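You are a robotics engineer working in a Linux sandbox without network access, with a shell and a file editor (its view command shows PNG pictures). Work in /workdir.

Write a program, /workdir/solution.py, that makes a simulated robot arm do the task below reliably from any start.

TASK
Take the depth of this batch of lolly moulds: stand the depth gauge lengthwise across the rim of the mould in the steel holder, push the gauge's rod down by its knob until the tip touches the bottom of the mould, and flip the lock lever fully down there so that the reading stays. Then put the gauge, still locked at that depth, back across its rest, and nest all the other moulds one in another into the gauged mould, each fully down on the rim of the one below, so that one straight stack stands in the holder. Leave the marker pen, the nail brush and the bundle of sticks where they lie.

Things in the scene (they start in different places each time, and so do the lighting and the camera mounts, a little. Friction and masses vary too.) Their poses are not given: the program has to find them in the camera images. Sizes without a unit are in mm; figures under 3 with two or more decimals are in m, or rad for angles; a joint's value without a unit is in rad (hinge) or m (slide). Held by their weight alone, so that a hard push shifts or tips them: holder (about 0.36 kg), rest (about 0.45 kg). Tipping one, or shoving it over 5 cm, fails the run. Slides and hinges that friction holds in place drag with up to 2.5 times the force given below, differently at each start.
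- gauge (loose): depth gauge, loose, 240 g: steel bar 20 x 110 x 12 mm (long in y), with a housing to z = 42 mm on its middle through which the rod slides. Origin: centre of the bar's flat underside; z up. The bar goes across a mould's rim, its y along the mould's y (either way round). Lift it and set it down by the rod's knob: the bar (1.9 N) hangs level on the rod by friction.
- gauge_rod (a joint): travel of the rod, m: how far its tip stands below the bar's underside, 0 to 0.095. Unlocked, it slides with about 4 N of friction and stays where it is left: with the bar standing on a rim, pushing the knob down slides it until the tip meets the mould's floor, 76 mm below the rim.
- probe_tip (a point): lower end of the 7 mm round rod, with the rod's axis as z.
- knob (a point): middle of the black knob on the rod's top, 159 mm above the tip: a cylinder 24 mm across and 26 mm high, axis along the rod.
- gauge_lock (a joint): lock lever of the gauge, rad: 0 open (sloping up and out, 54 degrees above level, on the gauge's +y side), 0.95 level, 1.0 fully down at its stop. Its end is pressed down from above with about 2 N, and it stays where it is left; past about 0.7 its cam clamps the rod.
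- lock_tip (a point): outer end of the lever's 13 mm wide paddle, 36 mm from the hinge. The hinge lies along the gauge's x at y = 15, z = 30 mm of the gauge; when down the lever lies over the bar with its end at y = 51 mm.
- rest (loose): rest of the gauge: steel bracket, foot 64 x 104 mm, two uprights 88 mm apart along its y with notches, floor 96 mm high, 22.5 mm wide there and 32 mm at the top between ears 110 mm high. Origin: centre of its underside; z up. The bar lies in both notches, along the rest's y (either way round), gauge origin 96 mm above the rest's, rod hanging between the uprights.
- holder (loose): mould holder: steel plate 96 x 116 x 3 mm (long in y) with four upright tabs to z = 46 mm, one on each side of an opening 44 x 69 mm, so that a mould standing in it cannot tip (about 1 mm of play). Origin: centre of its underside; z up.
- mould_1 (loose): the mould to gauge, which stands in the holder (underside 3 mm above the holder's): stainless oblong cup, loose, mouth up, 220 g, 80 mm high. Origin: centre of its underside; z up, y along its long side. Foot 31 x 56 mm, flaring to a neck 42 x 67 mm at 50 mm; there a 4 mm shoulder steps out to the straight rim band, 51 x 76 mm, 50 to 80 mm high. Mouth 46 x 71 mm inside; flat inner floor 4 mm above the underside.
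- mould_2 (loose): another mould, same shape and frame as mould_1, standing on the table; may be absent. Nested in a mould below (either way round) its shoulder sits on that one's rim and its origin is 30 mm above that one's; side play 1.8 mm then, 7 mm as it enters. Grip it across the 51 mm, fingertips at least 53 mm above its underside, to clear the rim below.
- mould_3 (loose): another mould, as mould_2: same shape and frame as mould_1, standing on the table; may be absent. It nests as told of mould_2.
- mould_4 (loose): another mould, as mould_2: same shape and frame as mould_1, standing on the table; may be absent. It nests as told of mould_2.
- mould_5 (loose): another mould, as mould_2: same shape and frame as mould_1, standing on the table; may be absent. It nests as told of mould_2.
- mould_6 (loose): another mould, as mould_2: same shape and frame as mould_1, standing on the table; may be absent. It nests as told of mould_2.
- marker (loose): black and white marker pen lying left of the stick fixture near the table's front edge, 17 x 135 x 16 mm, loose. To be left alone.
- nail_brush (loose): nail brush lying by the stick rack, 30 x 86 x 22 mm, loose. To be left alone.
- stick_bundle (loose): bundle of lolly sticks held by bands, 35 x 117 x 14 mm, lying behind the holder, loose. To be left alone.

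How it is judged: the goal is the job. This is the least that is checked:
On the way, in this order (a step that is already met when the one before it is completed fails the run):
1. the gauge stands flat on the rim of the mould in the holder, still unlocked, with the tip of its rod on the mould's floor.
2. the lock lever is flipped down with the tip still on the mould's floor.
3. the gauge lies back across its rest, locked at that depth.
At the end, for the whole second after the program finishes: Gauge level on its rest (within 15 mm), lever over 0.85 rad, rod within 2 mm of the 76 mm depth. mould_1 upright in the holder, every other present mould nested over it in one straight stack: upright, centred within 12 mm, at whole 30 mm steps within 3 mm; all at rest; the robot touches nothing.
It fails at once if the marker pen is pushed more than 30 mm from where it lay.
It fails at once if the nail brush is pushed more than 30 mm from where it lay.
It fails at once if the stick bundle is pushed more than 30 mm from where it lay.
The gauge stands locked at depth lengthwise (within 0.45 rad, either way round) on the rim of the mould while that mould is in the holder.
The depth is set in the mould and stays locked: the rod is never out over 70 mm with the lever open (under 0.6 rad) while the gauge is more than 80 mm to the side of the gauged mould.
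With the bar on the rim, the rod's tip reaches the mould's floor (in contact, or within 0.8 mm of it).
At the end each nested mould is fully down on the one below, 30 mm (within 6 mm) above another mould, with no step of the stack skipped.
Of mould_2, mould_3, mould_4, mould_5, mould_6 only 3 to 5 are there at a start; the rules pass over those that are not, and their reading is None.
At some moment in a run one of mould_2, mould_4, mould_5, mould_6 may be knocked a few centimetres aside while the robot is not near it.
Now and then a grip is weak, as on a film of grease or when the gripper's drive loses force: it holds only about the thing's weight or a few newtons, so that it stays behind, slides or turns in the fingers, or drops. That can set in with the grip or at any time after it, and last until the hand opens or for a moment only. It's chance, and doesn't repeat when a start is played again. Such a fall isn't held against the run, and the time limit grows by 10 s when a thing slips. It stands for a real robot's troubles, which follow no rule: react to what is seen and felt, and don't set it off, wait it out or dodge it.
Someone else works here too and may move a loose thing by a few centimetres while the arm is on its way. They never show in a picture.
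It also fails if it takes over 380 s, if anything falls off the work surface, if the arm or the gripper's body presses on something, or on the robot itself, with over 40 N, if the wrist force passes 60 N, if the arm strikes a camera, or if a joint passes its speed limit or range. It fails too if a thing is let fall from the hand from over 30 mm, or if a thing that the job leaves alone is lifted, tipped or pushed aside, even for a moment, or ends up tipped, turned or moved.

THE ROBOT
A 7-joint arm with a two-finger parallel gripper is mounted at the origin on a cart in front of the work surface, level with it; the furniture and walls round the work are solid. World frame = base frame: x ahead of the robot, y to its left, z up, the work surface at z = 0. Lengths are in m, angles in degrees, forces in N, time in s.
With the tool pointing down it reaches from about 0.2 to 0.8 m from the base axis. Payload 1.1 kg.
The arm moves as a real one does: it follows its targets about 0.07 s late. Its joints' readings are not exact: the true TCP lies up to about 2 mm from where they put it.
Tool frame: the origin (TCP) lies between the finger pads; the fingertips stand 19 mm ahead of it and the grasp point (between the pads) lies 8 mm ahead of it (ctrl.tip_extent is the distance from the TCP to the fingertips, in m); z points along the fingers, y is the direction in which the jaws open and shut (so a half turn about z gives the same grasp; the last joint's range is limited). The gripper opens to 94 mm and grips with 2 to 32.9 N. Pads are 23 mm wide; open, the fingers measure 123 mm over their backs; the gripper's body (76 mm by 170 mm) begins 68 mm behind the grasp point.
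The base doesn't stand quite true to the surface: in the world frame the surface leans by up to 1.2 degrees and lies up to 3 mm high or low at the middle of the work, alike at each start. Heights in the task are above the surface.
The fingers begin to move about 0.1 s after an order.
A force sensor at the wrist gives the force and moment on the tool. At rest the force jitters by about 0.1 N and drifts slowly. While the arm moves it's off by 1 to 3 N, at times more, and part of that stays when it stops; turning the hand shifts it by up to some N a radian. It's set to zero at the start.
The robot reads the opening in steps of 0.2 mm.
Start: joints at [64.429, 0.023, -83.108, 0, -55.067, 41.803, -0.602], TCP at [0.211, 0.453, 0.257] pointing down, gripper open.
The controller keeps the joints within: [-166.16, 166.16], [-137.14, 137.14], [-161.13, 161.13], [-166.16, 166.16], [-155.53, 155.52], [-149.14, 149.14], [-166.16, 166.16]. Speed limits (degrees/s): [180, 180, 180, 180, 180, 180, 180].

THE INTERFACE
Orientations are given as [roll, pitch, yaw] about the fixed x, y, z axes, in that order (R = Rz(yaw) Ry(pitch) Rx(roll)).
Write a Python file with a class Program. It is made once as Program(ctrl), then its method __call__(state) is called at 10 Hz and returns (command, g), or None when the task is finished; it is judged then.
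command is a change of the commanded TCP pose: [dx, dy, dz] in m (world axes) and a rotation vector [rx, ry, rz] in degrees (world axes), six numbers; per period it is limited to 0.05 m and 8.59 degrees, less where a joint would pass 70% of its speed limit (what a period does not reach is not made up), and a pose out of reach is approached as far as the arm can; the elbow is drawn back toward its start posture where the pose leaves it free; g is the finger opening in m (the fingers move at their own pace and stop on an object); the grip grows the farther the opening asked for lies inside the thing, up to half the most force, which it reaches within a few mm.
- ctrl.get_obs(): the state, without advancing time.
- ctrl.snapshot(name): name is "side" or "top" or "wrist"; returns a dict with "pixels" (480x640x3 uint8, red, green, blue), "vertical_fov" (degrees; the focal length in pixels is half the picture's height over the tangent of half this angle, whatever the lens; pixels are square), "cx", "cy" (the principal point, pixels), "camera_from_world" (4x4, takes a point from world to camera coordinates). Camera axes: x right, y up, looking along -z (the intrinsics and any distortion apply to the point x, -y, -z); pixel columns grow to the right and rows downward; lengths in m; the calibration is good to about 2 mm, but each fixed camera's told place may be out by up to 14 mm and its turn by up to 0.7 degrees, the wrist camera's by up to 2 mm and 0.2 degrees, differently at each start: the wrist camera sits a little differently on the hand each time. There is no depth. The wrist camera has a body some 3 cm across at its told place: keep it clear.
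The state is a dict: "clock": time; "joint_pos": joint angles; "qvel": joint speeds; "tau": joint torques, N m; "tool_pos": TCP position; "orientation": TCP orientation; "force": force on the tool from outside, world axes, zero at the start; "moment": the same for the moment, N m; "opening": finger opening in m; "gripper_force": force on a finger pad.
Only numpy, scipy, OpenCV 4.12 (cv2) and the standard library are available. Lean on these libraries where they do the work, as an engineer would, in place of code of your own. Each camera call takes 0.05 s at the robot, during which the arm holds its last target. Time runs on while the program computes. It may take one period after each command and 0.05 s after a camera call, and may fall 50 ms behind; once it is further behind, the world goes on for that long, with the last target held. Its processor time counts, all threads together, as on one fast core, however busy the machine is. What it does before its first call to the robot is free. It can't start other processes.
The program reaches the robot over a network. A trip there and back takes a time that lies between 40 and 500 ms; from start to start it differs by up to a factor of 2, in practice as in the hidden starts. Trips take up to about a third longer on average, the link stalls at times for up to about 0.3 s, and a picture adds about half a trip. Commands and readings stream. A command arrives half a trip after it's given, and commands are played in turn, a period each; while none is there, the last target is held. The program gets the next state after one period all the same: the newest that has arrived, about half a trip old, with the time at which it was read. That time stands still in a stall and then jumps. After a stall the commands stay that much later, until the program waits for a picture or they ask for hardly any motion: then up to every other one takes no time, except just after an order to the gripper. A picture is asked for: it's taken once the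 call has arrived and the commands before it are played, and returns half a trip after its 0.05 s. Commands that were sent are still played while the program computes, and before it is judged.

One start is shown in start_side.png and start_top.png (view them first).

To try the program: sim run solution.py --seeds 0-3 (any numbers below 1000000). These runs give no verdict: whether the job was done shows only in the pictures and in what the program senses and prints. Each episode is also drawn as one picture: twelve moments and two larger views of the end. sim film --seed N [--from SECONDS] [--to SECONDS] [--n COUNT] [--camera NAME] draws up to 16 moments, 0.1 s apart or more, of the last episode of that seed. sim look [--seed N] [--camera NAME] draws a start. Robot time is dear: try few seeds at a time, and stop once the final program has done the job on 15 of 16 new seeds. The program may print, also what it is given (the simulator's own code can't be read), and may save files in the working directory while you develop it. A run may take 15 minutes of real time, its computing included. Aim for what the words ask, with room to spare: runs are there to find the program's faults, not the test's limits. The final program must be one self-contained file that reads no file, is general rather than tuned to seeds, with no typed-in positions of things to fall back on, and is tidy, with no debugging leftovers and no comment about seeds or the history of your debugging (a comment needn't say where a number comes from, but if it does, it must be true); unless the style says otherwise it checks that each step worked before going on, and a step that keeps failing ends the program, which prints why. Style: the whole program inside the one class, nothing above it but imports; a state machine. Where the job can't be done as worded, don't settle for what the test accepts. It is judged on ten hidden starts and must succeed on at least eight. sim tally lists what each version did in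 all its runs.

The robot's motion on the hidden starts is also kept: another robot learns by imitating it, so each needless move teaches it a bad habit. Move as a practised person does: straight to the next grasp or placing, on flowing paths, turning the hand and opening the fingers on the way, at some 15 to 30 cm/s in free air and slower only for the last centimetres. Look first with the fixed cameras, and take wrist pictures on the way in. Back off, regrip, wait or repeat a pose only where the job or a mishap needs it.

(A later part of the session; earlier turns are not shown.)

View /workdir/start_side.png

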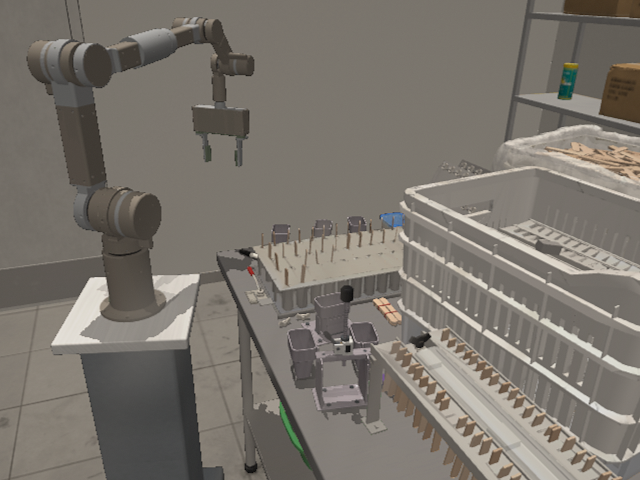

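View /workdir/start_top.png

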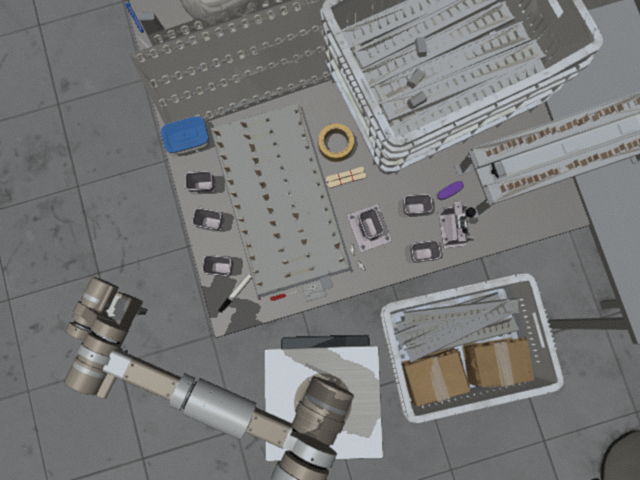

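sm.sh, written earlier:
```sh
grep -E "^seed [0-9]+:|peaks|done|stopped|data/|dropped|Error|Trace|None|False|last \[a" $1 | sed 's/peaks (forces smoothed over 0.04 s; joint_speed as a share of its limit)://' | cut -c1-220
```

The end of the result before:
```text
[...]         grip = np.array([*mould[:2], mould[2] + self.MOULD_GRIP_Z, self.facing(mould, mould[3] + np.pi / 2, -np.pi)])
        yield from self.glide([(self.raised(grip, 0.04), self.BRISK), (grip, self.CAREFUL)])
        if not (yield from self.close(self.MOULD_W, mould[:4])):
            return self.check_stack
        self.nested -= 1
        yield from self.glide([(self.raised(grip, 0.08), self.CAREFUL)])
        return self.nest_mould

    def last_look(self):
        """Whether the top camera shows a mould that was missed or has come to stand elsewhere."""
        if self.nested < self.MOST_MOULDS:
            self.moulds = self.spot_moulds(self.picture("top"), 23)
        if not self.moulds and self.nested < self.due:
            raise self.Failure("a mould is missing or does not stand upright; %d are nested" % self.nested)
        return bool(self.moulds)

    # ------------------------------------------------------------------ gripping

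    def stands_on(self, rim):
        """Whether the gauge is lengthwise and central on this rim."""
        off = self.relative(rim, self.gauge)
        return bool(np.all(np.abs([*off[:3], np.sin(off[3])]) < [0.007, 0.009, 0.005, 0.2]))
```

```bash
cd /workdir && python3 -c "import ast;ast.parse(open('solution.py').read())"; awk 'length>120{print NR": "$0}' solution.py; sed -n 330,720p solution.py; cat sm.sh
```

```text
368:         for width, turn, prefer, shifts in ((self.MOULD_W, np.pi / 2, self.target[3], (0, -0.006, 0.006, -0.012, 0.012)),
507:             for score, pose in self.search(view, model if coarse is None else coarse, guess, reach, yaws, 3, apart=0.008):

    def knob_grip(self):
        """The hand's pose on the knob, the jaws along the bar."""
        z = self.gauge[2] + self.KNOB_Z - self.travel + 0.006
        return np.array([*self.gauge[:2], z, self.facing(self.gauge, self.gauge[3], self.target[3])])

    def grip_knob(self):
        grip = self.knob_grip()
        self.opening, self.clear_z = self.ROUND_KNOB, grip[2] + 0.045
        if self.target[2] > grip[2] + 0.04:
            yield from self.glide([(self.raised(grip, 0.038), self.BRISK), (grip, self.CAREFUL)])
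        elif self.apart(self.target, grip) > 0.002:
            yield from self.glide([(grip, self.SLOW)])
        return (yield from self.close(self.KNOB_W, self.gauge))

    def room(self, hand, opening, things):
        """Least sideways gap, up to 5 mm, between the hand and these points on the tops of things."""
        local = Rotation.from_euler("z", -hand[3]).apply(things - hand[:3])
        parts = [((0, 0), (0.0115, opening / 2 + self.FINGER), -self.ctrl.tip_extent),      # fingers
                 ((0, 0), (0.021, 0.085), 0.055), ((-0.028, 0), (0.028, 0.04), 0.055),      # body
                 ((-0.082, 0.023), (0.016, 0.016), 0.115)]                                  # camera
        return min((np.abs(local[local[:, 2] > bottom, :2] - centre) - half).max(1).min(initial=0.005)
                   for centre, half, bottom in parts)

    def kept_clear(self, hand):
        """The pose, drawn back from the crate as far as needed."""
        while self.room(hand, self.WIDE, self.crate) < 0.005:
            hand = hand - [0.005, 0, 0, 0]
        return hand

    def plan_grip(self, mould):
        """Room, hand pose, width and opening: across the mould's middle if the things around allow."""
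        things = [self.place(self.ring, m)[0] for m in self.moulds if m is not mould]
        things += [self.place(self.ring, self.raised(self.stack, self.NEST_STEP * self.nested))[0],
                   self.place(self.outline(0.06, 0.11, 0, self.EARS_Z, 1), self.rest)[0],
                   self.place(self.disc(0, 0, self.KNOB_Z - self.DEPTH + 0.013, 0.013, 1), self.gauge)[0]]
        things = np.vstack(things + [self.crate, self.fixture])
        plans = []
        for width, turn, prefer, shifts in ((self.MOULD_W, np.pi / 2, self.target[3], (0, -0.006, 0.006, -0.012, 0.012)),
                                            (self.MOULD_L, 0, -np.pi, (0,))):
            centred = [*mould[:2], self.MOULD_GRIP_Z, self.facing(mould, mould[3] + turn, prefer)]
            for grip in (self.offset(centred, shift) for shift in shifts):
                for opening in width + np.array([0.018, 0.013, 0.008]):
                    plans.append((self.room(grip, opening, things), grip, width, opening))
        roomy = [p for p in plans if p[0] >= 0.004]
        return roomy[0] if roomy else max(plans, key=lambda p: p[0])

    def close(self, width, thing):
        """Shut the fingers on the thing; unless they hold it firmly, open them again and return False."""
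        before, self.opening, self.gripped = self.opening, width - 0.012, width
        yield from self.wait(self.lag + 1.0, lambda: self.state["gripper_force"] > self.FIRM or self.dropped())
        self.held = self.relative(self.tool, thing)
        if abs(self.state["opening"] - width) < 0.004 and self.state["gripper_force"] > self.FIRM:
            return True
        yield from self.release(before)
        return False

    def release(self, opening):
        self.opening = opening
        for _ in range(2):
            yield self.command(self.target)

    def dropped(self):
        """Whether the fingers have shut on nothing; keeps the last place where they held the thing."""
        empty = self.state["opening"] < self.gripped - 0.006
        if not empty:
            self.lost_at = self.tool
        return empty

    def carry(self, lift_z, goal, lift_speed):
        """Lift the held thing and take it to the goal; False if it leaves the fingers."""
        lift = self.at_height(self.target, max(lift_z, self.target[2]))
        return (yield from self.glide([(lift, lift_speed), (goal, self.FAST)], self.dropped))

    # ------------------------------------------------------------------ motion

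    def read(self, state):
        turn = self.table[:3, :3].T
        x_axis = turn @ Rotation.from_euler("xyz", state["orientation"], degrees=True).apply([1, 0, 0])
        self.tool = np.r_[turn @ (state["tool_pos"] - self.table[:3, 3]), np.arctan2(x_axis[1], x_axis[0])]
        self.state = state

    def command(self, pose):
        turn = self.table[:3, :3]
        attitude = Rotation.from_matrix(turn) * Rotation.from_euler("xyz", [np.pi, 0, pose[3]])
        step = np.r_[turn @ (pose[:3] - self.target[:3]), (attitude * self.attitude.inv()).as_rotvec(degrees=True)]
        self.target, self.attitude = np.array(pose), attitude
        return step, self.opening

    def glide(self, path, abort=None):
        """Follow (pose, speed[, opening]) legs with rounded corners; brake and return False once abort() holds."""
        knots, times = [np.r_[self.target, self.opening]], [0.0]
        for pose, speed, *opening in path:
            move = pose - knots[-1][:4]
            times.append(times[-1] + max(np.linalg.norm(move[:3]) / speed, abs(move[3]) / self.TURN_RATE, 1e-3))
            knots.append(np.r_[pose, opening or knots[-1][4]])
        smoothing = np.array([1, 2, 2, 1]) / 6
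        ticks = np.arange(-2, np.ceil(times[-1] / self.PERIOD) + 4) * self.PERIOD
        track = [np.convolve(np.interp(ticks, times, axis), smoothing, "valid") for axis in np.transpose(knots)]
        for knot in np.transpose(track):
            if abort and abort():
                yield self.command((self.target + knot[:4]) / 2)
                return False
            self.opening = float(knot[4])
            yield self.command(knot[:4])
        return True

    def route(self, goal):
        """Legs for the empty hand: up until it is clear, then over to the goal."""
        up = self.at_height(self.target, max(self.clear_z, self.target[2]))
        over = up + (goal - up) * min(0.08 / max(self.apart(up, goal), 1e-6), 0.7)
        return [(up, self.BRISK), (self.at_height(over, max(over[2], up[2])), self.FAST), (goal, self.FAST)]

    def wait(self, seconds, done):
        until = self.state["clock"] + seconds
        while self.state["clock"] < until and not done():
            yield self.command(self.target)

    def press(self, path, contact, force, beyond, holding=True):
        """Come down a little beyond the expected contact and, if need be, creep on until it is felt."""
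        def blocked():
            return self.state["force"][2] > force + 12 or holding and self.dropped()

        def felt():
            return self.state["force"][2] > force and self.tool[2] < contact[2] + 0.003 or blocked()

        yield from self.glide(path + [(self.raised(contact, -beyond), 0.025)], blocked)
        yield from self.wait(self.lag + 0.2, felt)
        while not felt() and self.target[2] > contact[2] - beyond - 0.007:
            yield self.command(self.raised(self.target, -self.CREEP * self.PERIOD))
        yield from self.wait(self.lag + 0.2, felt)
        return self.state["force"][2] > force

    # ------------------------------------------------------------------ poses

    @staticmethod
    def raised(pose, dz):
        return np.asarray(pose, float) + [0, 0, dz, 0]

    @staticmethod
    def at_height(pose, z):
        return np.array([pose[0], pose[1], z, pose[3]])

    @staticmethod
    def apart(a, b):
        return np.hypot(a[0] - b[0], a[1] - b[1])

    @staticmethod
    def compose(a, b):
        c, s = np.cos(a[3]), np.sin(a[3])
        return np.array([a[0] + c * b[0] - s * b[1], a[1] + s * b[0] + c * b[1], a[2] + b[2], a[3] + b[3]])

    def relative(self, a, b):
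        return self.compose([0, 0, 0, -a[3]], np.subtract(b, [a[0], a[1], a[2], 0]))

    def offset(self, hand, ahead):
        """The hand moved along its x axis, away from the camera's side."""
        return self.compose(hand, [ahead, 0, 0, 0])

    @staticmethod
    def facing(place, yaw, prefer):
        """The yaw, give or take half turns, nearest to the preferred one that the last joint allows."""
        options = yaw + np.pi * np.arange(-8, 9)
        options = options[np.abs(options - np.arctan2(place[1], place[0]) + np.pi) < np.radians(160)]
        return options[np.abs(options - prefer).argmin()]

    def hand_for(self, pose, prefer):
        """The hand's pose that puts the held thing at this pose, either way round."""
        yaw = self.facing(pose, pose[3] - self.held[3], prefer)
        return self.compose([*pose[:3], yaw], [*-self.held[:3], 0])

    # ------------------------------------------------------------------ seeing with the wrist camera

    def locate(self, view, model, guess, reach, least, coarse=None, extra=lambda pose: 0.0):
        """The model's pose at the guessed height, trying small turns first; None if it is not there."""
        for turn in (20, 88):
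            yaws, rated = guess[3] + np.radians(np.arange(-turn, turn + 1, 4)), []
            for score, pose in self.search(view, model if coarse is None else coarse, guess, reach, yaws, 3, apart=0.008):
                fit, pose = self.refine(view, model, pose)
                rated.append((score + fit + extra(pose), pose))
                if rated[-1][0] > 1.3:
                    break
            merit, pose = max(rated, key=lambda r: r[0], default=(0, None))
            if merit > least:
                return pose
        return None

    def see_gauge(self, view, coarse, reach):
        """Update the gauge's pose and rod travel, if bar and knob are both seen."""
        pose = self.locate(view, self.bar_model, self.gauge, reach, 0.85, coarse, lambda p: self.knob(view, p)[1] - 0.7)
        if pose is not None:
            self.gauge, self.travel = pose, self.knob(view, pose)[0]
        return pose is not None

    def knob(self, view, gauge):
        """The rod's travel from the black knob's outline, and how clearly that shows."""
        t = np.radians(np.arange(0, 360, 8))
        normals = np.c_[np.cos(t), np.sin(t), 0 * t]
        near = normals @ (view["eye"] - gauge[:3]) > 0
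        travels = np.arange(-0.01, 0.095, 0.0005)
        heights = self.KNOB_Z - travels[:, None] + np.where(near, -0.011, 0.0105)
        points = gauge[:3] + 0.0113 * normals + heights[..., None] * [0, 0, 1]
        inside, outside = (self.sample(view, points + d * normals) for d in (-0.001, 0.001))
        weights = self.in_sight(view, points) * np.where(near, 1, 0.5)
        score = (np.tanh((outside - inside) / 0.6) * weights).sum(1) / np.maximum(weights.sum(1), 15)
        best = score.argmax()
        mass = np.clip(score - 0.8 * score[best], 0, None) * (np.abs(travels - travels[best]) < 0.005) + 1e-12
        return float(mass @ travels / mass.sum()), float(score[best])

    def lever(self, view, gauge):
        """The lever's angle from its black paddle, and how much darker than the bar that is."""
        angles = np.arange(-0.1, 1.11, 0.025)
        r, x = (g.ravel() for g in np.meshgrid(np.linspace(0.027, 0.035, 5), np.linspace(-0.006, 0.006, 7)))
        slope = 1.0 - angles[:, None]
        paddle = np.dstack([x + 0 * slope, 0.015 + r * np.cos(slope), 0.030 + r * np.sin(slope)])
        shade = self.sample(view, paddle @ Rotation.from_euler("z", gauge[3]).as_matrix().T + gauge[:3]).mean(1)
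        bar = self.sample(view, self.place(self.outline(0.012, 0.1, 0, 0.012, 1), gauge)[0][None])
        return angles[shade.argmin()], np.median(bar) - shade.min()

    def lever_down(self, view):
        angle, contrast = self.lever(view, self.gauge)
        return angle > 0.85 and contrast > 0.3

    def see_sunk(self, view, model, guess, depth, reach):
        """Pose and tilt of a thing that is at the guess or up to depth below it; None if it is not seen."""
        yaws = guess[3] + np.radians(np.arange(-12, 13, 3))
        found = [match for dz in np.arange(-0.002, depth, 0.003)
                 for match in self.search(view, model, self.raised(guess, -dz), reach, yaws, 1)]
        score, pose = max(found, key=lambda f: f[0], default=(0, guess))
        fit, pose = self.refine(view, model, np.r_[pose, 0], (0, 1, 2, 3))
        tilted_fit, tilted = self.refine(view, model, pose, (0, 1, 2, 3, 4))
        if tilted_fit > fit + 0.05:
            fit, pose = tilted_fit, tilted
        return pose if score + fit > 0.95 else None

    def see_held_gauge(self, view):
        """The gauge may have turned in the fingers or slid down; its height is only roughly seen."""
        pose = self.see_sunk(view, self.bar_model, self.compose(view["hand"], self.held), 0.02, 0.008)
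        if pose is not None:
            _, _, z, self.held[3] = self.relative(view["hand"], pose[:4])
            if z < self.held[2] - 0.003:
                self.held[2] = z

    def see_held_mould(self, view):
        """The mould may have slid or swung; seeing it with the stack also cancels the camera's offset."""
        pose = self.see_sunk(view, self.rim_model, self.compose(view["hand"], self.held), 0.023, 0.008)
        if pose is not None:
            waist = self.place(np.array([[0, 0, 0.03, 0, 0]]), pose)[0][0]
            z = pose[2] - np.clip(self.level, -0.003, 0.003)
            self.held = self.relative(view["hand"], [*waist[:2], z, pose[3]])

    def see_stack(self, view):
        """Update the stack's pose; self.level is how far its top seems above the right height."""
        model = self.rim_model if self.nested else self.mould_in_holder
        top = self.locate(view, model, self.raised(self.stack, self.NEST_STEP * self.nested), 0.06, 0.95)
        if top is not None:
            self.level = self.refine(view, model, top, (0, 1, 2, 3))[1][2] - top[2]
            self.stack = self.at_height(top, self.HOLDER_Z)
        return top is not None

    def see_moulds(self, view, centre):
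        """Bring the list of loose moulds up to date round this place; returns those seen."""
        seen, yaws = [], np.radians(np.arange(0, 180, 5))
        for score, pose in self.search(view, self.rim_model, (*centre[:2], 0), 0.15, yaws, 5, 0.0015, apart=0.05):
            if score > 0.33 and self.apart(pose, self.stack) > 0.06:
                fit, pose = self.refine(view, self.rim_model, pose)
                if score + fit > 1.1:
                    seen.append(pose)
        for pose in seen:
            same = min(self.moulds, key=lambda m: self.apart(m, pose), default=None)
            if same is not None and self.apart(same, pose) < 0.08:
                self.moulds = [m for m in self.moulds if m is not same]
        self.moulds = self.moulds + seen
        return seen

    # ------------------------------------------------------------------ seeing with the top camera

    def sweep(self, view, model, z, count, soft):
        yaws = np.radians(np.arange(0, 180, 7.5))
        return self.search(view, model, (*self.AREA_CENTRE, z), self.AREA_REACH, yaws, count, 0.002, soft)

    def spot_holder(self, view):
        score, pose = self.sweep(view, self.far_holder, self.HOLDER_Z, 1, 0.05)[0]
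        if score < 0.45:
            raise self.Failure("could not find the holder")
        return pose

    def spot_gauge(self, view):
        """The best match of bar, rest and knob, a black knob counting for more."""
        knob = self.disc(0, 0, 0.14, 0.005, 1)
        found = [f for f in self.sweep(view, self.far_gauge, self.REST_Z, 8, 0.1) if self.on_free_table(f[1])]
        if not found:
            raise self.Failure("could not find the gauge")
        return max(found, key=lambda f: f[0] - 0.25 * self.sample(view, self.place(knob, f[1])[0][None]).mean())[1]

    def spot_moulds(self, view, least):
        taken, moulds = [self.stack, self.rest, *self.ruled_out], []
        rated = [(36 * score + self.mould_likeness(view, pose), pose)
                 for score, pose in self.sweep(view, self.far_mould, 0, 30, 0.06)
                 if self.on_free_table(pose) and all(self.apart(pose, other) > 0.065 for other in taken)]
        for merit, pose in sorted(rated, key=lambda r: -r[0]):
            if merit > least and all(self.apart(pose, other) > 0.065 for other in moulds):
                moulds.append(pose)
        return moulds[:self.MOST_MOULDS - self.nested]

    def on_free_table(self, pose):
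        return all(cv2.pointPolygonTest(np.float32(shape), (float(pose[0]), float(pose[1])), True) < -margin
                   for shape, margin in ((self.CRATE, 0.05), (self.FIXTURE, 0.0)))

    def mould_likeness(self, view, pose):
        """High for a thin bright ring round evenly dark walls, on plain ground."""
        options = []
        nudges = np.meshgrid([-0.002, 0, 0.002], [-0.002, 0, 0.002], [0], [-0.05, 0, 0.05])
        outward = np.array([0, 0.005, -0.005, -0.009, 0.016, 0.022])
        for nudge in np.reshape(nudges, (4, -1)).T:
            points, normals = self.place(self.ring, pose + nudge)
            far = normals[:, :2] @ (pose[:2] - view["eye"][:2]) > 0
            shade = self.sample(view, points[:, None] + normals[:, None] * outward[:, None])
            outer, inner = np.tanh((shade[:, :1] - shade[:, 1:3]) / 0.15).T
            options.append((inner[far].mean() + outer.mean(), inner, outer, shade, far))
        _, inner, outer, shade, far = max(options, key=lambda o: o[0])
        wall, ground = shade[far, 2:4], shade[:, 4:]
        ring = 7 * inner[far].mean() + 7 * inner[~far].mean() + 8 * outer.mean() - 6 * np.minimum(inner, outer).mean()
        walls = 8 * (np.median(ground) - np.median(wall)) - 10 * wall.std()
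        return ring + walls - 170 * np.median(np.abs(np.diff(ground, axis=0)))

    # ------------------------------------------------------------------ edge models and their fitting

    @staticmethod
    def outline(width, length, radius, z, weight, either=0.0, step=0.003):
        """Edge points of a rounded rectangle, as rows of x, y, z, outward normal and two weights:
        for being brighter inside (negative: darker), and for being an edge of either kind."""
        rows, a, b = [], width / 2 - radius, length / 2 - radius
        n = round(np.pi / 2 * radius / step)
        for k, (sx, sy) in enumerate([(1, 1), (-1, 1), (-1, -1), (1, -1)]):
            for t in (k + (np.arange(n) + 0.5) / max(n, 1)) * np.pi / 2:
                rows.append([sx * a + radius * np.cos(t), sy * b + radius * np.sin(t), z, np.cos(t), np.sin(t)])
        for s in (1, -1):
            rows += [[s * width / 2, y, z, s, 0] for y in np.linspace(-b, b, 2 * int(2 * b / step) + 1)[1::2]]
            rows += [[x, s * length / 2, z, 0, s] for x in np.linspace(-a, a, 2 * int(2 * a / step) + 1)[1::2]]
        return np.c_[rows, np.tile([weight, either], (len(rows), 1))]

    @staticmethod
    def disc(x, y, z, radius, weight, n=12):
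        """Edge points of a level disc, in the rows of outline()."""
        t = np.arange(n) * 2 * np.pi / n
        return np.c_[x + radius * np.cos(t), y + radius * np.sin(t), np.full(n, z), np.cos(t), np.sin(t),
                     np.tile([weight, 0], (n, 1))]

    def build_models(self):
        """Edge models: fine ones for the wrist camera, far ones for the top camera; and the furniture."""
        outline, disc = self.outline, self.disc

        def screws(x, y, z, *shape):
            return np.vstack([disc(a * x, b * y, z, *shape) for a in (1, -1) for b in (1, -1)])

        def gauge(weight, either, scale=1.0):
            bar = outline(0.019, 0.109, 0, 0.012, weight * scale, either * scale, 0.004)
            return np.vstack([bar[np.abs(bar[:, 1]) > 0.022], disc(0, 0.04, 0.012, 0.003, -scale),
                              disc(0, -0.04, 0.012, 0.003, -scale), disc(0, 0, 0.042, 0.0083, -scale, 16)])

        def rest(z, scale):
            return np.vstack([outline(0.064, 0.104, 0, z, 0.2 * scale, 0.2 * scale, 0.004),
                              screws(0.022, 0.028, z, 0.004, -scale)])

        def fence(corners, z):
            return np.vstack([np.linspace([*a, z], [*b, z], 100) for a, b in zip(corners, corners[1:])])

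        self.rim_model = np.vstack([outline(0.0517, 0.0766, 0.012, 0.08, 0.25, 0.6),
                                    outline(0.0467, 0.0716, 0.010, 0.08, -1)])
        self.mould_in_holder = np.vstack([self.rim_model, screws(0.037, 0.046, 0, 0.0045, -1)])
        self.bar_model, self.rest_model = gauge(0.3, 0.3), rest(0.004, 1.0)
        self.gauge_on_rest = np.vstack([self.bar_model, rest(0.004 - self.REST_Z, 0.7)])
        self.far_mould = np.vstack([outline(0.0535, 0.0785, 0.013, 0.08, 0.7), outline(0.044, 0.069, 0.009, 0.08, -1),
                                    outline(0.027, 0.052, 0.006, 0.004, 0.7)])
        self.far_holder = np.vstack([outline(0.096, 0.116, 0, 0, 1, 0, 0.004), screws(0.037, 0.046, 0, 0.0045, -2, 8)])
        self.far_gauge = np.vstack([gauge(0.6, 0, 0.8), disc(0, 0, 0.14, 0.013, -2, 20),
                                    outline(0.064, 0.104, 0, 0.004 - self.REST_Z, 0.4, 0, 0.005)])
        self.ring = outline(0.049, 0.074, 0.011, 0.08, 1)
        self.crate, self.fixture = fence(self.CRATE, 1.0), fence(self.FIXTURE, self.FIXTURE_H)

    def picture(self, name):
        """Take a picture and catch up with the robot's state."""
        shot = self.ctrl.snapshot(name)
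        self.read(self.ctrl.get_obs())
        return self.develop(shot)

    def develop(self, shot):
        """Add the log brightness, the camera in the table's frame and, for the wrist, the hand's pose."""
        view = dict(shot, camera=shot["camera_from_world"] @ self.table,
                    focal=shot["pixels"].shape[0] / 2 / np.tan(np.radians(shot["vertical_fov"]) / 2),
grep -E "^seed [0-9]+:|peaks|done|stopped|data/|dropped|Error|Trace|None|False|last \[a" $1 | sed 's/peaks (forces smoothed over 0.04 s; joint_speed as a share of its limit)://' | cut -c1-220
```

```bash
cd /workdir && python3 - <<'E'
s=open('solution.py').read()
a='''        for width, turn, prefer, shifts in ((self.MOULD_W, np.pi / 2, self.target[3], (0, -0.006, 0.006, -0.012, 0.012)),
                                            (self.MOULD_L, 0, -np.pi, (0,))):
'''
b='''        across = (self.MOULD_W, np.pi / 2, self.target[3], (0, -0.006, 0.006, -0.012, 0.012))
        end_on = (self.MOULD_L, 0, -np.pi, (0,))
        for width, turn, prefer, shifts in (across, end_on):
'''
assert a in s; s=s.replace(a,b)
a='''        for turn in (20, 88):
            yaws, rated = guess[3] + np.radians(np.arange(-turn, turn + 1, 4)), []
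            for score, pose in self.search(view, model if coarse is None else coarse, guess, reach, yaws, 3, apart=0.008):
'''
b='''        coarse = model if coarse is None else coarse
        for turn in (20, 88):
            yaws, rated = guess[3] + np.radians(np.arange(-turn, turn + 1, 4)), []
            for score, pose in self.search(view, coarse, guess, reach, yaws, 3, apart=0.008):
'''
assert a in s; s=s.replace(a,b)
open('solution.py','w').write(s)
E
sed -n 1,330p solution.py; sim run solution.py --seeds 100-103 > o1.txt 2>&1; cat o1.txt
```

```text
import cv2
import numpy as np
from scipy.optimize import least_squares
from scipy.spatial.transform import Rotation


class Program:
    """Gauge the mould in the holder, put the gauge back on its rest, nest the other moulds.

    A state machine: each state is a generator method that yields one command a period and returns
    the next state. Poses are [x, y, z, yaw] in the table's frame, the hand pointing down on it.
    The top camera says roughly where things are; edge models fitted to wrist pictures, taken on
    the way in, say exactly. Lengths are in m, angles in rad, forces in N.
    """

    # The cell: the table's plane, the area searched, and the fixed furniture to keep clear of.
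    TABLE_Z, TABLE_SLOPE = 0.0005, (0.009, 0.0033)
    AREA_CENTRE, AREA_REACH = (0.51, 0.0), (0.22, 0.48)
    CRATE = ((0.75, -0.11), (0.62, -0.165), (0.613, -0.19), (0.622, -0.22), (0.74, -0.49))
    FIXTURE, FIXTURE_H = ((0.76, 0.03), (0.355, -0.08), (0.29, 0.165), (0.76, 0.29)), 0.07
    OVER_STICKS = 0.145                             # a carried mould's underside, over the stick fixture

    # The hand.
    PERIOD = 0.1
    FAST, BRISK, CAREFUL, SLOW, CREEP = 0.27, 0.16, 0.09, 0.05, 0.007
    TURN_RATE = np.radians(70)
    FINGER, FIRM = 0.0145, 14.0                     # a finger's thickness; pad force of a sound grip
    WIDE, ROUND_MOULD, ROUND_KNOB = 0.094, 0.069, 0.050

    # The things' sizes.
    MOULD_W, MOULD_L, MOULD_H, NEST_STEP, MOULD_GRIP_Z = 0.051, 0.076, 0.080, 0.030, 0.074
    HOLDER_Z, REST_Z, EARS_Z = 0.003, 0.096, 0.110
    KNOB_Z, KNOB_W, DEPTH = 0.159, 0.024, 0.076
    FEWEST_MOULDS, MOST_MOULDS = 3, 5

    class Failure(Exception):
        """A step that keeps failing; it ends the program."""

    def __init__(self, ctrl):
        cv2.setNumThreads(1)
        self.ctrl = ctrl
        self.table = np.eye(4)
        self.table[:3, :3] = Rotation.from_rotvec([self.TABLE_SLOPE[1], -self.TABLE_SLOPE[0], 0]).as_matrix()
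        self.table[2, 3] = self.TABLE_Z
        self.build_models()
        self.tries = {}
        self.travel, self.locked = 0.0, False       # the gauge's rod and lever
        self.nested = 0                             # moulds in the stack, not counting the gauged one
        self.due = self.FEWEST_MOULDS               # moulds known to belong in it
        self.ruled_out = []                         # places that a close look showed to hold no mould
        self.opening = self.WIDE
        self.clear_z = 0.0                          # height at which the empty hand may move sideways
        self.machine = self.run()

    def __call__(self, state):
        self.read(state)
        return next(self.machine, None)

    def run(self):
        try:
            self.survey()
            step = self.find_gauge
            while step:
                step = yield from step()
            print("done: gauge locked on its rest, %d moulds nested" % self.nested)
        except self.Failure as why:
            print("stopped:", why)

    def attempt(self, what, most=4):
        """Count a try at a step."""
        self.tries[what] = self.tries.get(what, 0) + 1
        if self.tries[what] > most:
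            raise self.Failure("could not " + what)

    def survey(self):
        """Note the camera's mount and the link's lag, and find everything with the top camera."""
        self.target = self.tool.copy()
        self.attitude = Rotation.from_euler("xyz", self.state["orientation"], degrees=True)
        hand = np.eye(4)
        hand[:3, :3], hand[:3, 3] = self.attitude.as_matrix(), self.state["tool_pos"]
        start = self.state["clock"]
        self.mount = self.ctrl.snapshot("wrist")["camera_from_world"] @ hand
        view = self.picture("top")
        self.lag = float(np.clip((self.state["clock"] - start) / 2, 0.35, 0.7))
        self.stack = self.spot_holder(view)
        self.gauge = self.spot_gauge(view)
        self.rest = self.gauge * [1, 1, 0, 1]
        self.moulds = self.spot_moulds(view, 20)

    # ------------------------------------------------------------------ states: the gauge

    def find_gauge(self):
        """Look at the gauge from above and go on with whatever it needs next."""
        self.attempt("get hold of the gauge", 8)
        on_rest = self.apart(self.gauge, self.rest) < self.apart(self.gauge, self.stack)
        self.gauge[2] = self.REST_Z if on_rest else self.HOLDER_Z + self.MOULD_H
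        z = self.gauge[2] + self.KNOB_Z - self.travel + 0.065
        above = np.array([*self.gauge[:2], z, self.facing(self.gauge, self.gauge[3], -np.pi / 2)])
        self.opening = 0.070
        for ahead, higher in ((0, 0), (-0.025, 0.02), (0.025, 0.02)):
            yield from self.glide(self.route(self.offset(self.raised(above, higher), ahead)))
            view = self.picture("wrist")
            if self.see_gauge(view, self.gauge_on_rest if on_rest else self.bar_model, 0.06):
                break
        else:
            raise self.Failure("the gauge lies neither on its rest nor on the mould")
        if self.locked and on_rest:
            return self.check_gauge
        if not self.locked:
            both_ways = (self.gauge, self.gauge + [0, 0, 0, np.pi])
            self.gauge = max(both_ways, key=lambda pose: self.lever(view, pose)[1])
        if on_rest:
            self.rest = self.gauge * [1, 1, 0, 1]
        if not (yield from self.grip_knob()):
            return self.find_gauge
        return self.return_gauge if self.locked else self.stand_gauge

    def stand_gauge(self):
        """Stand the gauge on the mould's rim and push the rod down until the floor is felt."""
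        rim = self.raised(self.stack, self.MOULD_H)
        path = []
        if not self.stands_on(rim):
            bar_z = max(self.EARS_Z + 0.03, rim[2] + self.travel + 0.025)
            above = self.hand_for([*rim[:2], bar_z, rim[3]], self.target[3])
            for ahead in (0.05, 0.085, 0.12):
                if not (yield from self.carry(above[2], self.offset(above, ahead), 0.10)):
                    return self.find_gauge
                view = self.picture("wrist")
                if self.see_stack(view):
                    break
            else:
                raise self.Failure("could not find the mould in the holder")
            self.see_held_gauge(view)
            stand = self.hand_for(self.raised(self.stack, self.MOULD_H), self.target[3])
            self.gauge = self.compose(stand, self.held)
            path = [(self.at_height(stand, above[2]), self.BRISK), (self.raised(stand, 0.01), self.CAREFUL)]
        bottom = self.raised(self.hand_for(self.gauge, self.target[3]), self.travel - self.DEPTH)
        pushed = yield from self.press(path + [(self.raised(bottom, 0.004), self.SLOW)], bottom, 11.0, 0.006)
        yield from self.release(self.ROUND_KNOB)
        self.clear_z = self.gauge[2] + self.KNOB_Z - self.travel + 0.045
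        if (pushed and self.see_gauge(self.picture("wrist"), self.bar_model, 0.016)
                and self.travel > self.DEPTH - 0.005 and self.stands_on(self.raised(self.stack, self.MOULD_H))):
            return self.flip_lever
        return self.find_gauge

    def flip_lever(self):
        """Down astride the knob, the fingers spreading so that one tip follows the lever's arc to its stop."""
        self.attempt("flip the lock lever down")
        self.travel = self.DEPTH
        grip = self.knob_grip()
        bar = self.at_height(grip, self.gauge[2] + self.ctrl.tip_extent)
        arc = [(self.raised(bar, z), 0.035, 2 * (y - self.FINGER))
               for y, z in ((0.0395, 0.061), (0.046, 0.054), (0.050, 0.045), (0.050, 0.037))]
        stop = self.raised(bar, 0.031)
        at_stop = (yield from self.press(arc, stop, 6.5, 0.0035, holding=False)) and self.tool[2] < stop[2] + 0.003
        yield from self.glide([(self.raised(stop, 0.01), self.CAREFUL), (grip, self.CAREFUL, self.ROUND_KNOB)])
        view = self.picture("wrist")
        if not self.see_gauge(view, self.bar_model, 0.016):
            self.locked = at_stop
            return self.find_gauge
        if not (at_stop and self.lever_down(view)):
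            return self.flip_lever
        self.locked, self.travel = True, self.DEPTH
        return self.return_gauge if (yield from self.grip_knob()) else self.find_gauge

    def return_gauge(self):
        """Lift the locked gauge until its rod clears the moulds and lay it in the rest's notches."""
        bar_z = self.HOLDER_Z + self.MOULD_H + self.DEPTH + 0.03
        above = self.hand_for([*self.rest[:2], bar_z, self.rest[3]], self.target[3])
        for ahead in (0, 0.03, 0.06):
            if not (yield from self.carry(above[2], self.offset(above, ahead), self.BRISK)):
                return self.find_gauge
            view = self.picture("wrist")
            rest = self.locate(view, self.rest_model, self.rest, 0.06, 1.1)
            if rest is not None:
                break
        else:
            raise self.Failure("could not find the gauge's rest")
        self.see_held_gauge(view)
        lay = self.hand_for(self.raised(rest, self.REST_Z), self.target[3])
        self.rest, self.gauge = rest, self.compose(lay, self.held)
        path = [(self.raised(lay, 0.07), self.BRISK), (self.raised(lay, 0.025), self.BRISK),
                (self.raised(lay, 0.003), self.SLOW)]
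        yield from self.press(path, lay, 2.5, 0.003)
        yield from self.release(0.060)
        return self.check_gauge

    def check_gauge(self):
        """On the way up, see that the gauge lies in the notches, still locked at depth."""
        self.attempt("leave the gauge across its rest, locked at depth")
        self.clear_z = self.knob_grip()[2] + 0.055
        yield from self.glide([(self.at_height(self.target, max(self.clear_z, self.target[2])), self.BRISK)])
        view = self.picture("wrist")
        kept = (self.see_gauge(view, self.gauge_on_rest, 0.03) and abs(self.travel - self.DEPTH) < 0.005
                and self.lever_down(view))
        self.travel = self.DEPTH
        if not kept:
            return self.find_gauge
        off = self.relative(self.rest, self.gauge)
        if abs(off[0]) > 0.004 or abs(off[1]) > 0.009 or abs(np.sin(off[3])) > 0.07:
            return self.return_gauge if (yield from self.grip_knob()) else self.find_gauge
        self.see_moulds(view, (self.rest + self.stack) / 2)
        return self.take_mould

    # ------------------------------------------------------------------ states: the moulds

    def take_mould(self):
        """Look at the loose mould nearest to the stack on the way in, and grip it."""
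        if not self.moulds:
            return self.check_stack
        self.attempt("pick up mould %d" % (self.nested + 1), 8)
        guess = min(self.moulds, key=lambda m: self.apart(m, self.stack))
        above = np.array([*guess[:2], 0.16, self.facing(guess, guess[3] + np.pi / 2, -np.pi / 2)])
        self.opening = max(self.opening, self.ROUND_MOULD)
        for higher in (0, 0.07):
            yield from self.glide(self.route(self.kept_clear(self.offset(self.raised(above, higher), 0.02))))
            self.clear_z = self.target[2]
            seen = sorted(self.see_moulds(self.picture("wrist"), guess), key=lambda m: self.apart(m, guess))
            if seen and self.apart(seen[0], guess) < 0.09:
                break
        else:
            self.moulds = [m for m in self.moulds if m is not guess]
            self.ruled_out.append(guess)
            return self.take_mould
        self.moulds = [m for m in self.moulds if m is not guess]
        for mould in seen:
            room, grip, width, self.opening = self.plan_grip(mould)
            if room > 0:
                break
        else:
            raise self.Failure("there is no room for the fingers round a mould")
        felt = self.state["force"][2]
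        path = [(self.raised(grip, 0.055), self.BRISK), (self.raised(grip, 0.025), self.BRISK), (grip, self.CAREFUL)]
        if not (yield from self.glide(path, lambda: self.state["force"][2] > felt + 8)):
            return self.take_mould
        if not (yield from self.close(width, mould)):
            return self.take_mould
        self.moulds = [m for m in self.moulds if m is not mould]
        return self.nest_mould

    def nest_mould(self):
        """Carry the mould beside the stack, see both in one picture, and lower it until it is seated."""
        top = self.raised(self.stack, self.NEST_STEP * self.nested)
        clear = self.OVER_STICKS if self.apart(self.target, top) > 0.2 else self.EARS_Z
        end_on = self.gripped == self.MOULD_L
        above = self.hand_for([*top[:2], max(top[2] + self.MOULD_H + 0.025, clear), top[3]],
                              -np.pi / 2 if end_on else -np.pi)
        beside = [0.045, 0] if end_on else [0, -0.075 if self.relative(above, self.target)[1] < 0 else 0.09]
        for further, higher in ((1, 0), (1.3, 0.03)):
            hover = self.kept_clear(self.compose(above, [*np.multiply(beside, further), higher, 0]))
            if not (yield from self.carry(clear - self.held[2], hover, 0.2)):
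                return self.find_dropped
            view = self.picture("wrist")
            if self.see_stack(view):
                break
        else:
            raise self.Failure("the stack is not as it should be")
        self.see_held_mould(view)
        seat = self.hand_for(self.raised(self.stack, self.NEST_STEP * (self.nested + 1)), self.target[3])
        entry_z = seat[2] + self.MOULD_H - self.NEST_STEP + 0.022
        path = [(self.at_height(seat, max(entry_z, self.target[2] - 0.02)), self.BRISK),
                (self.raised(seat, 0.02), self.CAREFUL), (self.raised(seat, 0.003), self.SLOW)]
        if self.target[2] < entry_z - 0.008:
            path.insert(0, (self.at_height(self.target, entry_z), self.BRISK))
        seated = yield from self.press(path, seat, 2.5, 0.0025)
        self.clear_z = seat[2] + 0.055
        if self.dropped():
            return self.find_dropped
        short = self.tool[2] - seat[2]
        if short > 0.025:
            self.attempt("get mould %d into the stack" % (self.nested + 1))
            yield from self.glide([(self.at_height(self.target, entry_z + 0.01), self.CAREFUL)])
            return self.nest_mould
        yield from self.release(self.gripped + 0.018)
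        self.nested += 1
        return self.take_mould if seated and short < 0.003 else self.check_stack

    def find_dropped(self):
        """The mould has left the fingers: it is in the stack, or it stands somewhere below."""
        spot = self.compose(self.lost_at, self.held) * [1, 1, 0, 1]
        top = self.raised(self.stack, self.NEST_STEP * (self.nested + 1))
        self.opening, self.clear_z = self.gripped + 0.018, max(self.clear_z, self.target[2])
        near_stack = self.apart(spot, top) < 0.05
        z = top[2] + 0.16 if near_stack else np.clip(self.target[2], 0.16, 0.26)
        yield from self.glide(self.route(self.kept_clear(self.offset([*spot[:2], z, self.target[3]], 0.02))))
        view = self.picture("wrist")
        if near_stack and self.locate(view, self.rim_model, top, 0.02, 1.15) is not None:
            self.nested += 1
            return self.check_stack
        self.due = max(self.due, self.nested + len(self.moulds) + 1)
        self.see_moulds(view, spot)
        return self.take_mould

    def check_stack(self):
        """See that the top mould is fully down; if it is not, take it again and seat it."""
        top = self.raised(self.stack, self.NEST_STEP * self.nested)
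        above = np.array([*top[:2], top[2] + 0.16, self.facing(top, top[3] + np.pi / 2, -np.pi)])
        self.opening = max(self.opening, self.ROUND_MOULD)
        yield from self.glide(self.route(self.offset(above, 0.02)))
        self.clear_z = self.target[2]
        view = self.picture("wrist")
        if self.see_stack(view) and self.level < 0.004:
            return self.take_mould if self.moulds or self.last_look() else None
        self.attempt("seat mould %d fully" % self.nested)
        mould = self.see_sunk(view, self.rim_model, self.raised(top, 0.05), 0.055, 0.015)
        if mould is None:
            raise self.Failure("the stack is not as it should be")
        grip = np.array([*mould[:2], mould[2] + self.MOULD_GRIP_Z, self.facing(mould, mould[3] + np.pi / 2, -np.pi)])
        yield from self.glide([(self.raised(grip, 0.04), self.BRISK), (grip, self.CAREFUL)])
        if not (yield from self.close(self.MOULD_W, mould[:4])):
            return self.check_stack
        self.nested -= 1
        yield from self.glide([(self.raised(grip, 0.08), self.CAREFUL)])
        return self.nest_mould

    def last_look(self):
        """Whether the top camera shows a mould that was missed or has come to stand elsewhere."""
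        if self.nested < self.MOST_MOULDS:
            self.moulds = self.spot_moulds(self.picture("top"), 23)
        if not self.moulds and self.nested < self.due:
            raise self.Failure("a mould is missing or does not stand upright; %d are nested" % self.nested)
        return bool(self.moulds)

    # ------------------------------------------------------------------ gripping

    def stands_on(self, rim):
        """Whether the gauge is lengthwise and central on this rim."""
        off = self.relative(rim, self.gauge)
        return bool(np.all(np.abs([*off[:3], np.sin(off[3])]) < [0.007, 0.009, 0.005, 0.2]))

seed 100: ran (76.29 s, 6.53 s of it while the program computed)
  peaks (forces smoothed over 0.04 s; joint_speed as a share of its limit): {'wrist_N': 19.01, 'joint_speed': 0.5}; upsets: ['mould_6 knocked at 7.6 s']
  printed:
    done: gauge locked on its rest, 5 moulds nested
seed 101: ran (56.11 s, 5.82 s of it while the program computed)
  peaks (forces smoothed over 0.04 s; joint_speed as a share of its limit): {'wrist_N': 14.18, 'joint_speed': 0.4}; upsets: ['mould_5 knocked at 28.5 s']
  printed:
    done: gauge locked on its rest, 3 moulds nested
seed 102: ran (78.13 s, 6.46 s of it while the program computed)
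  peaks (forces smoothed over 0.04 s; joint_speed as a share of its limit): {'wrist_N': 15.27, 'joint_speed': 0.45}; upsets: ['mould_2 was moved 26 mm at 8.0 s', 'mould_5 knocked at 10.1 s']
  printed:
    done: gauge locked on its rest, 5 moulds nested
seed 103: ran (62.69 s, 6.38 s of it while the program computed)
  peaks (forces smoothed over 0.04 s; joint_speed as a share of its limit): {'wrist_N': 14.27, 'joint_speed': 0.54}; upsets: ['mould_2 was moved 18 mm at 7.2 s', 'mould_4 knocked at 21.9 s']
  printed:
    done: gauge locked on its rest, 4 moulds nested
seed 100 drawn, picture: /workdir/pics/film_74_100.png
seed 101 drawn, picture: /workdir/pics/film_74_101.png
seed 102 drawn, picture: /workdir/pics/film_74_102.png
seed 103 drawn, picture: /workdir/pics/film_74_103.png
4 run
```

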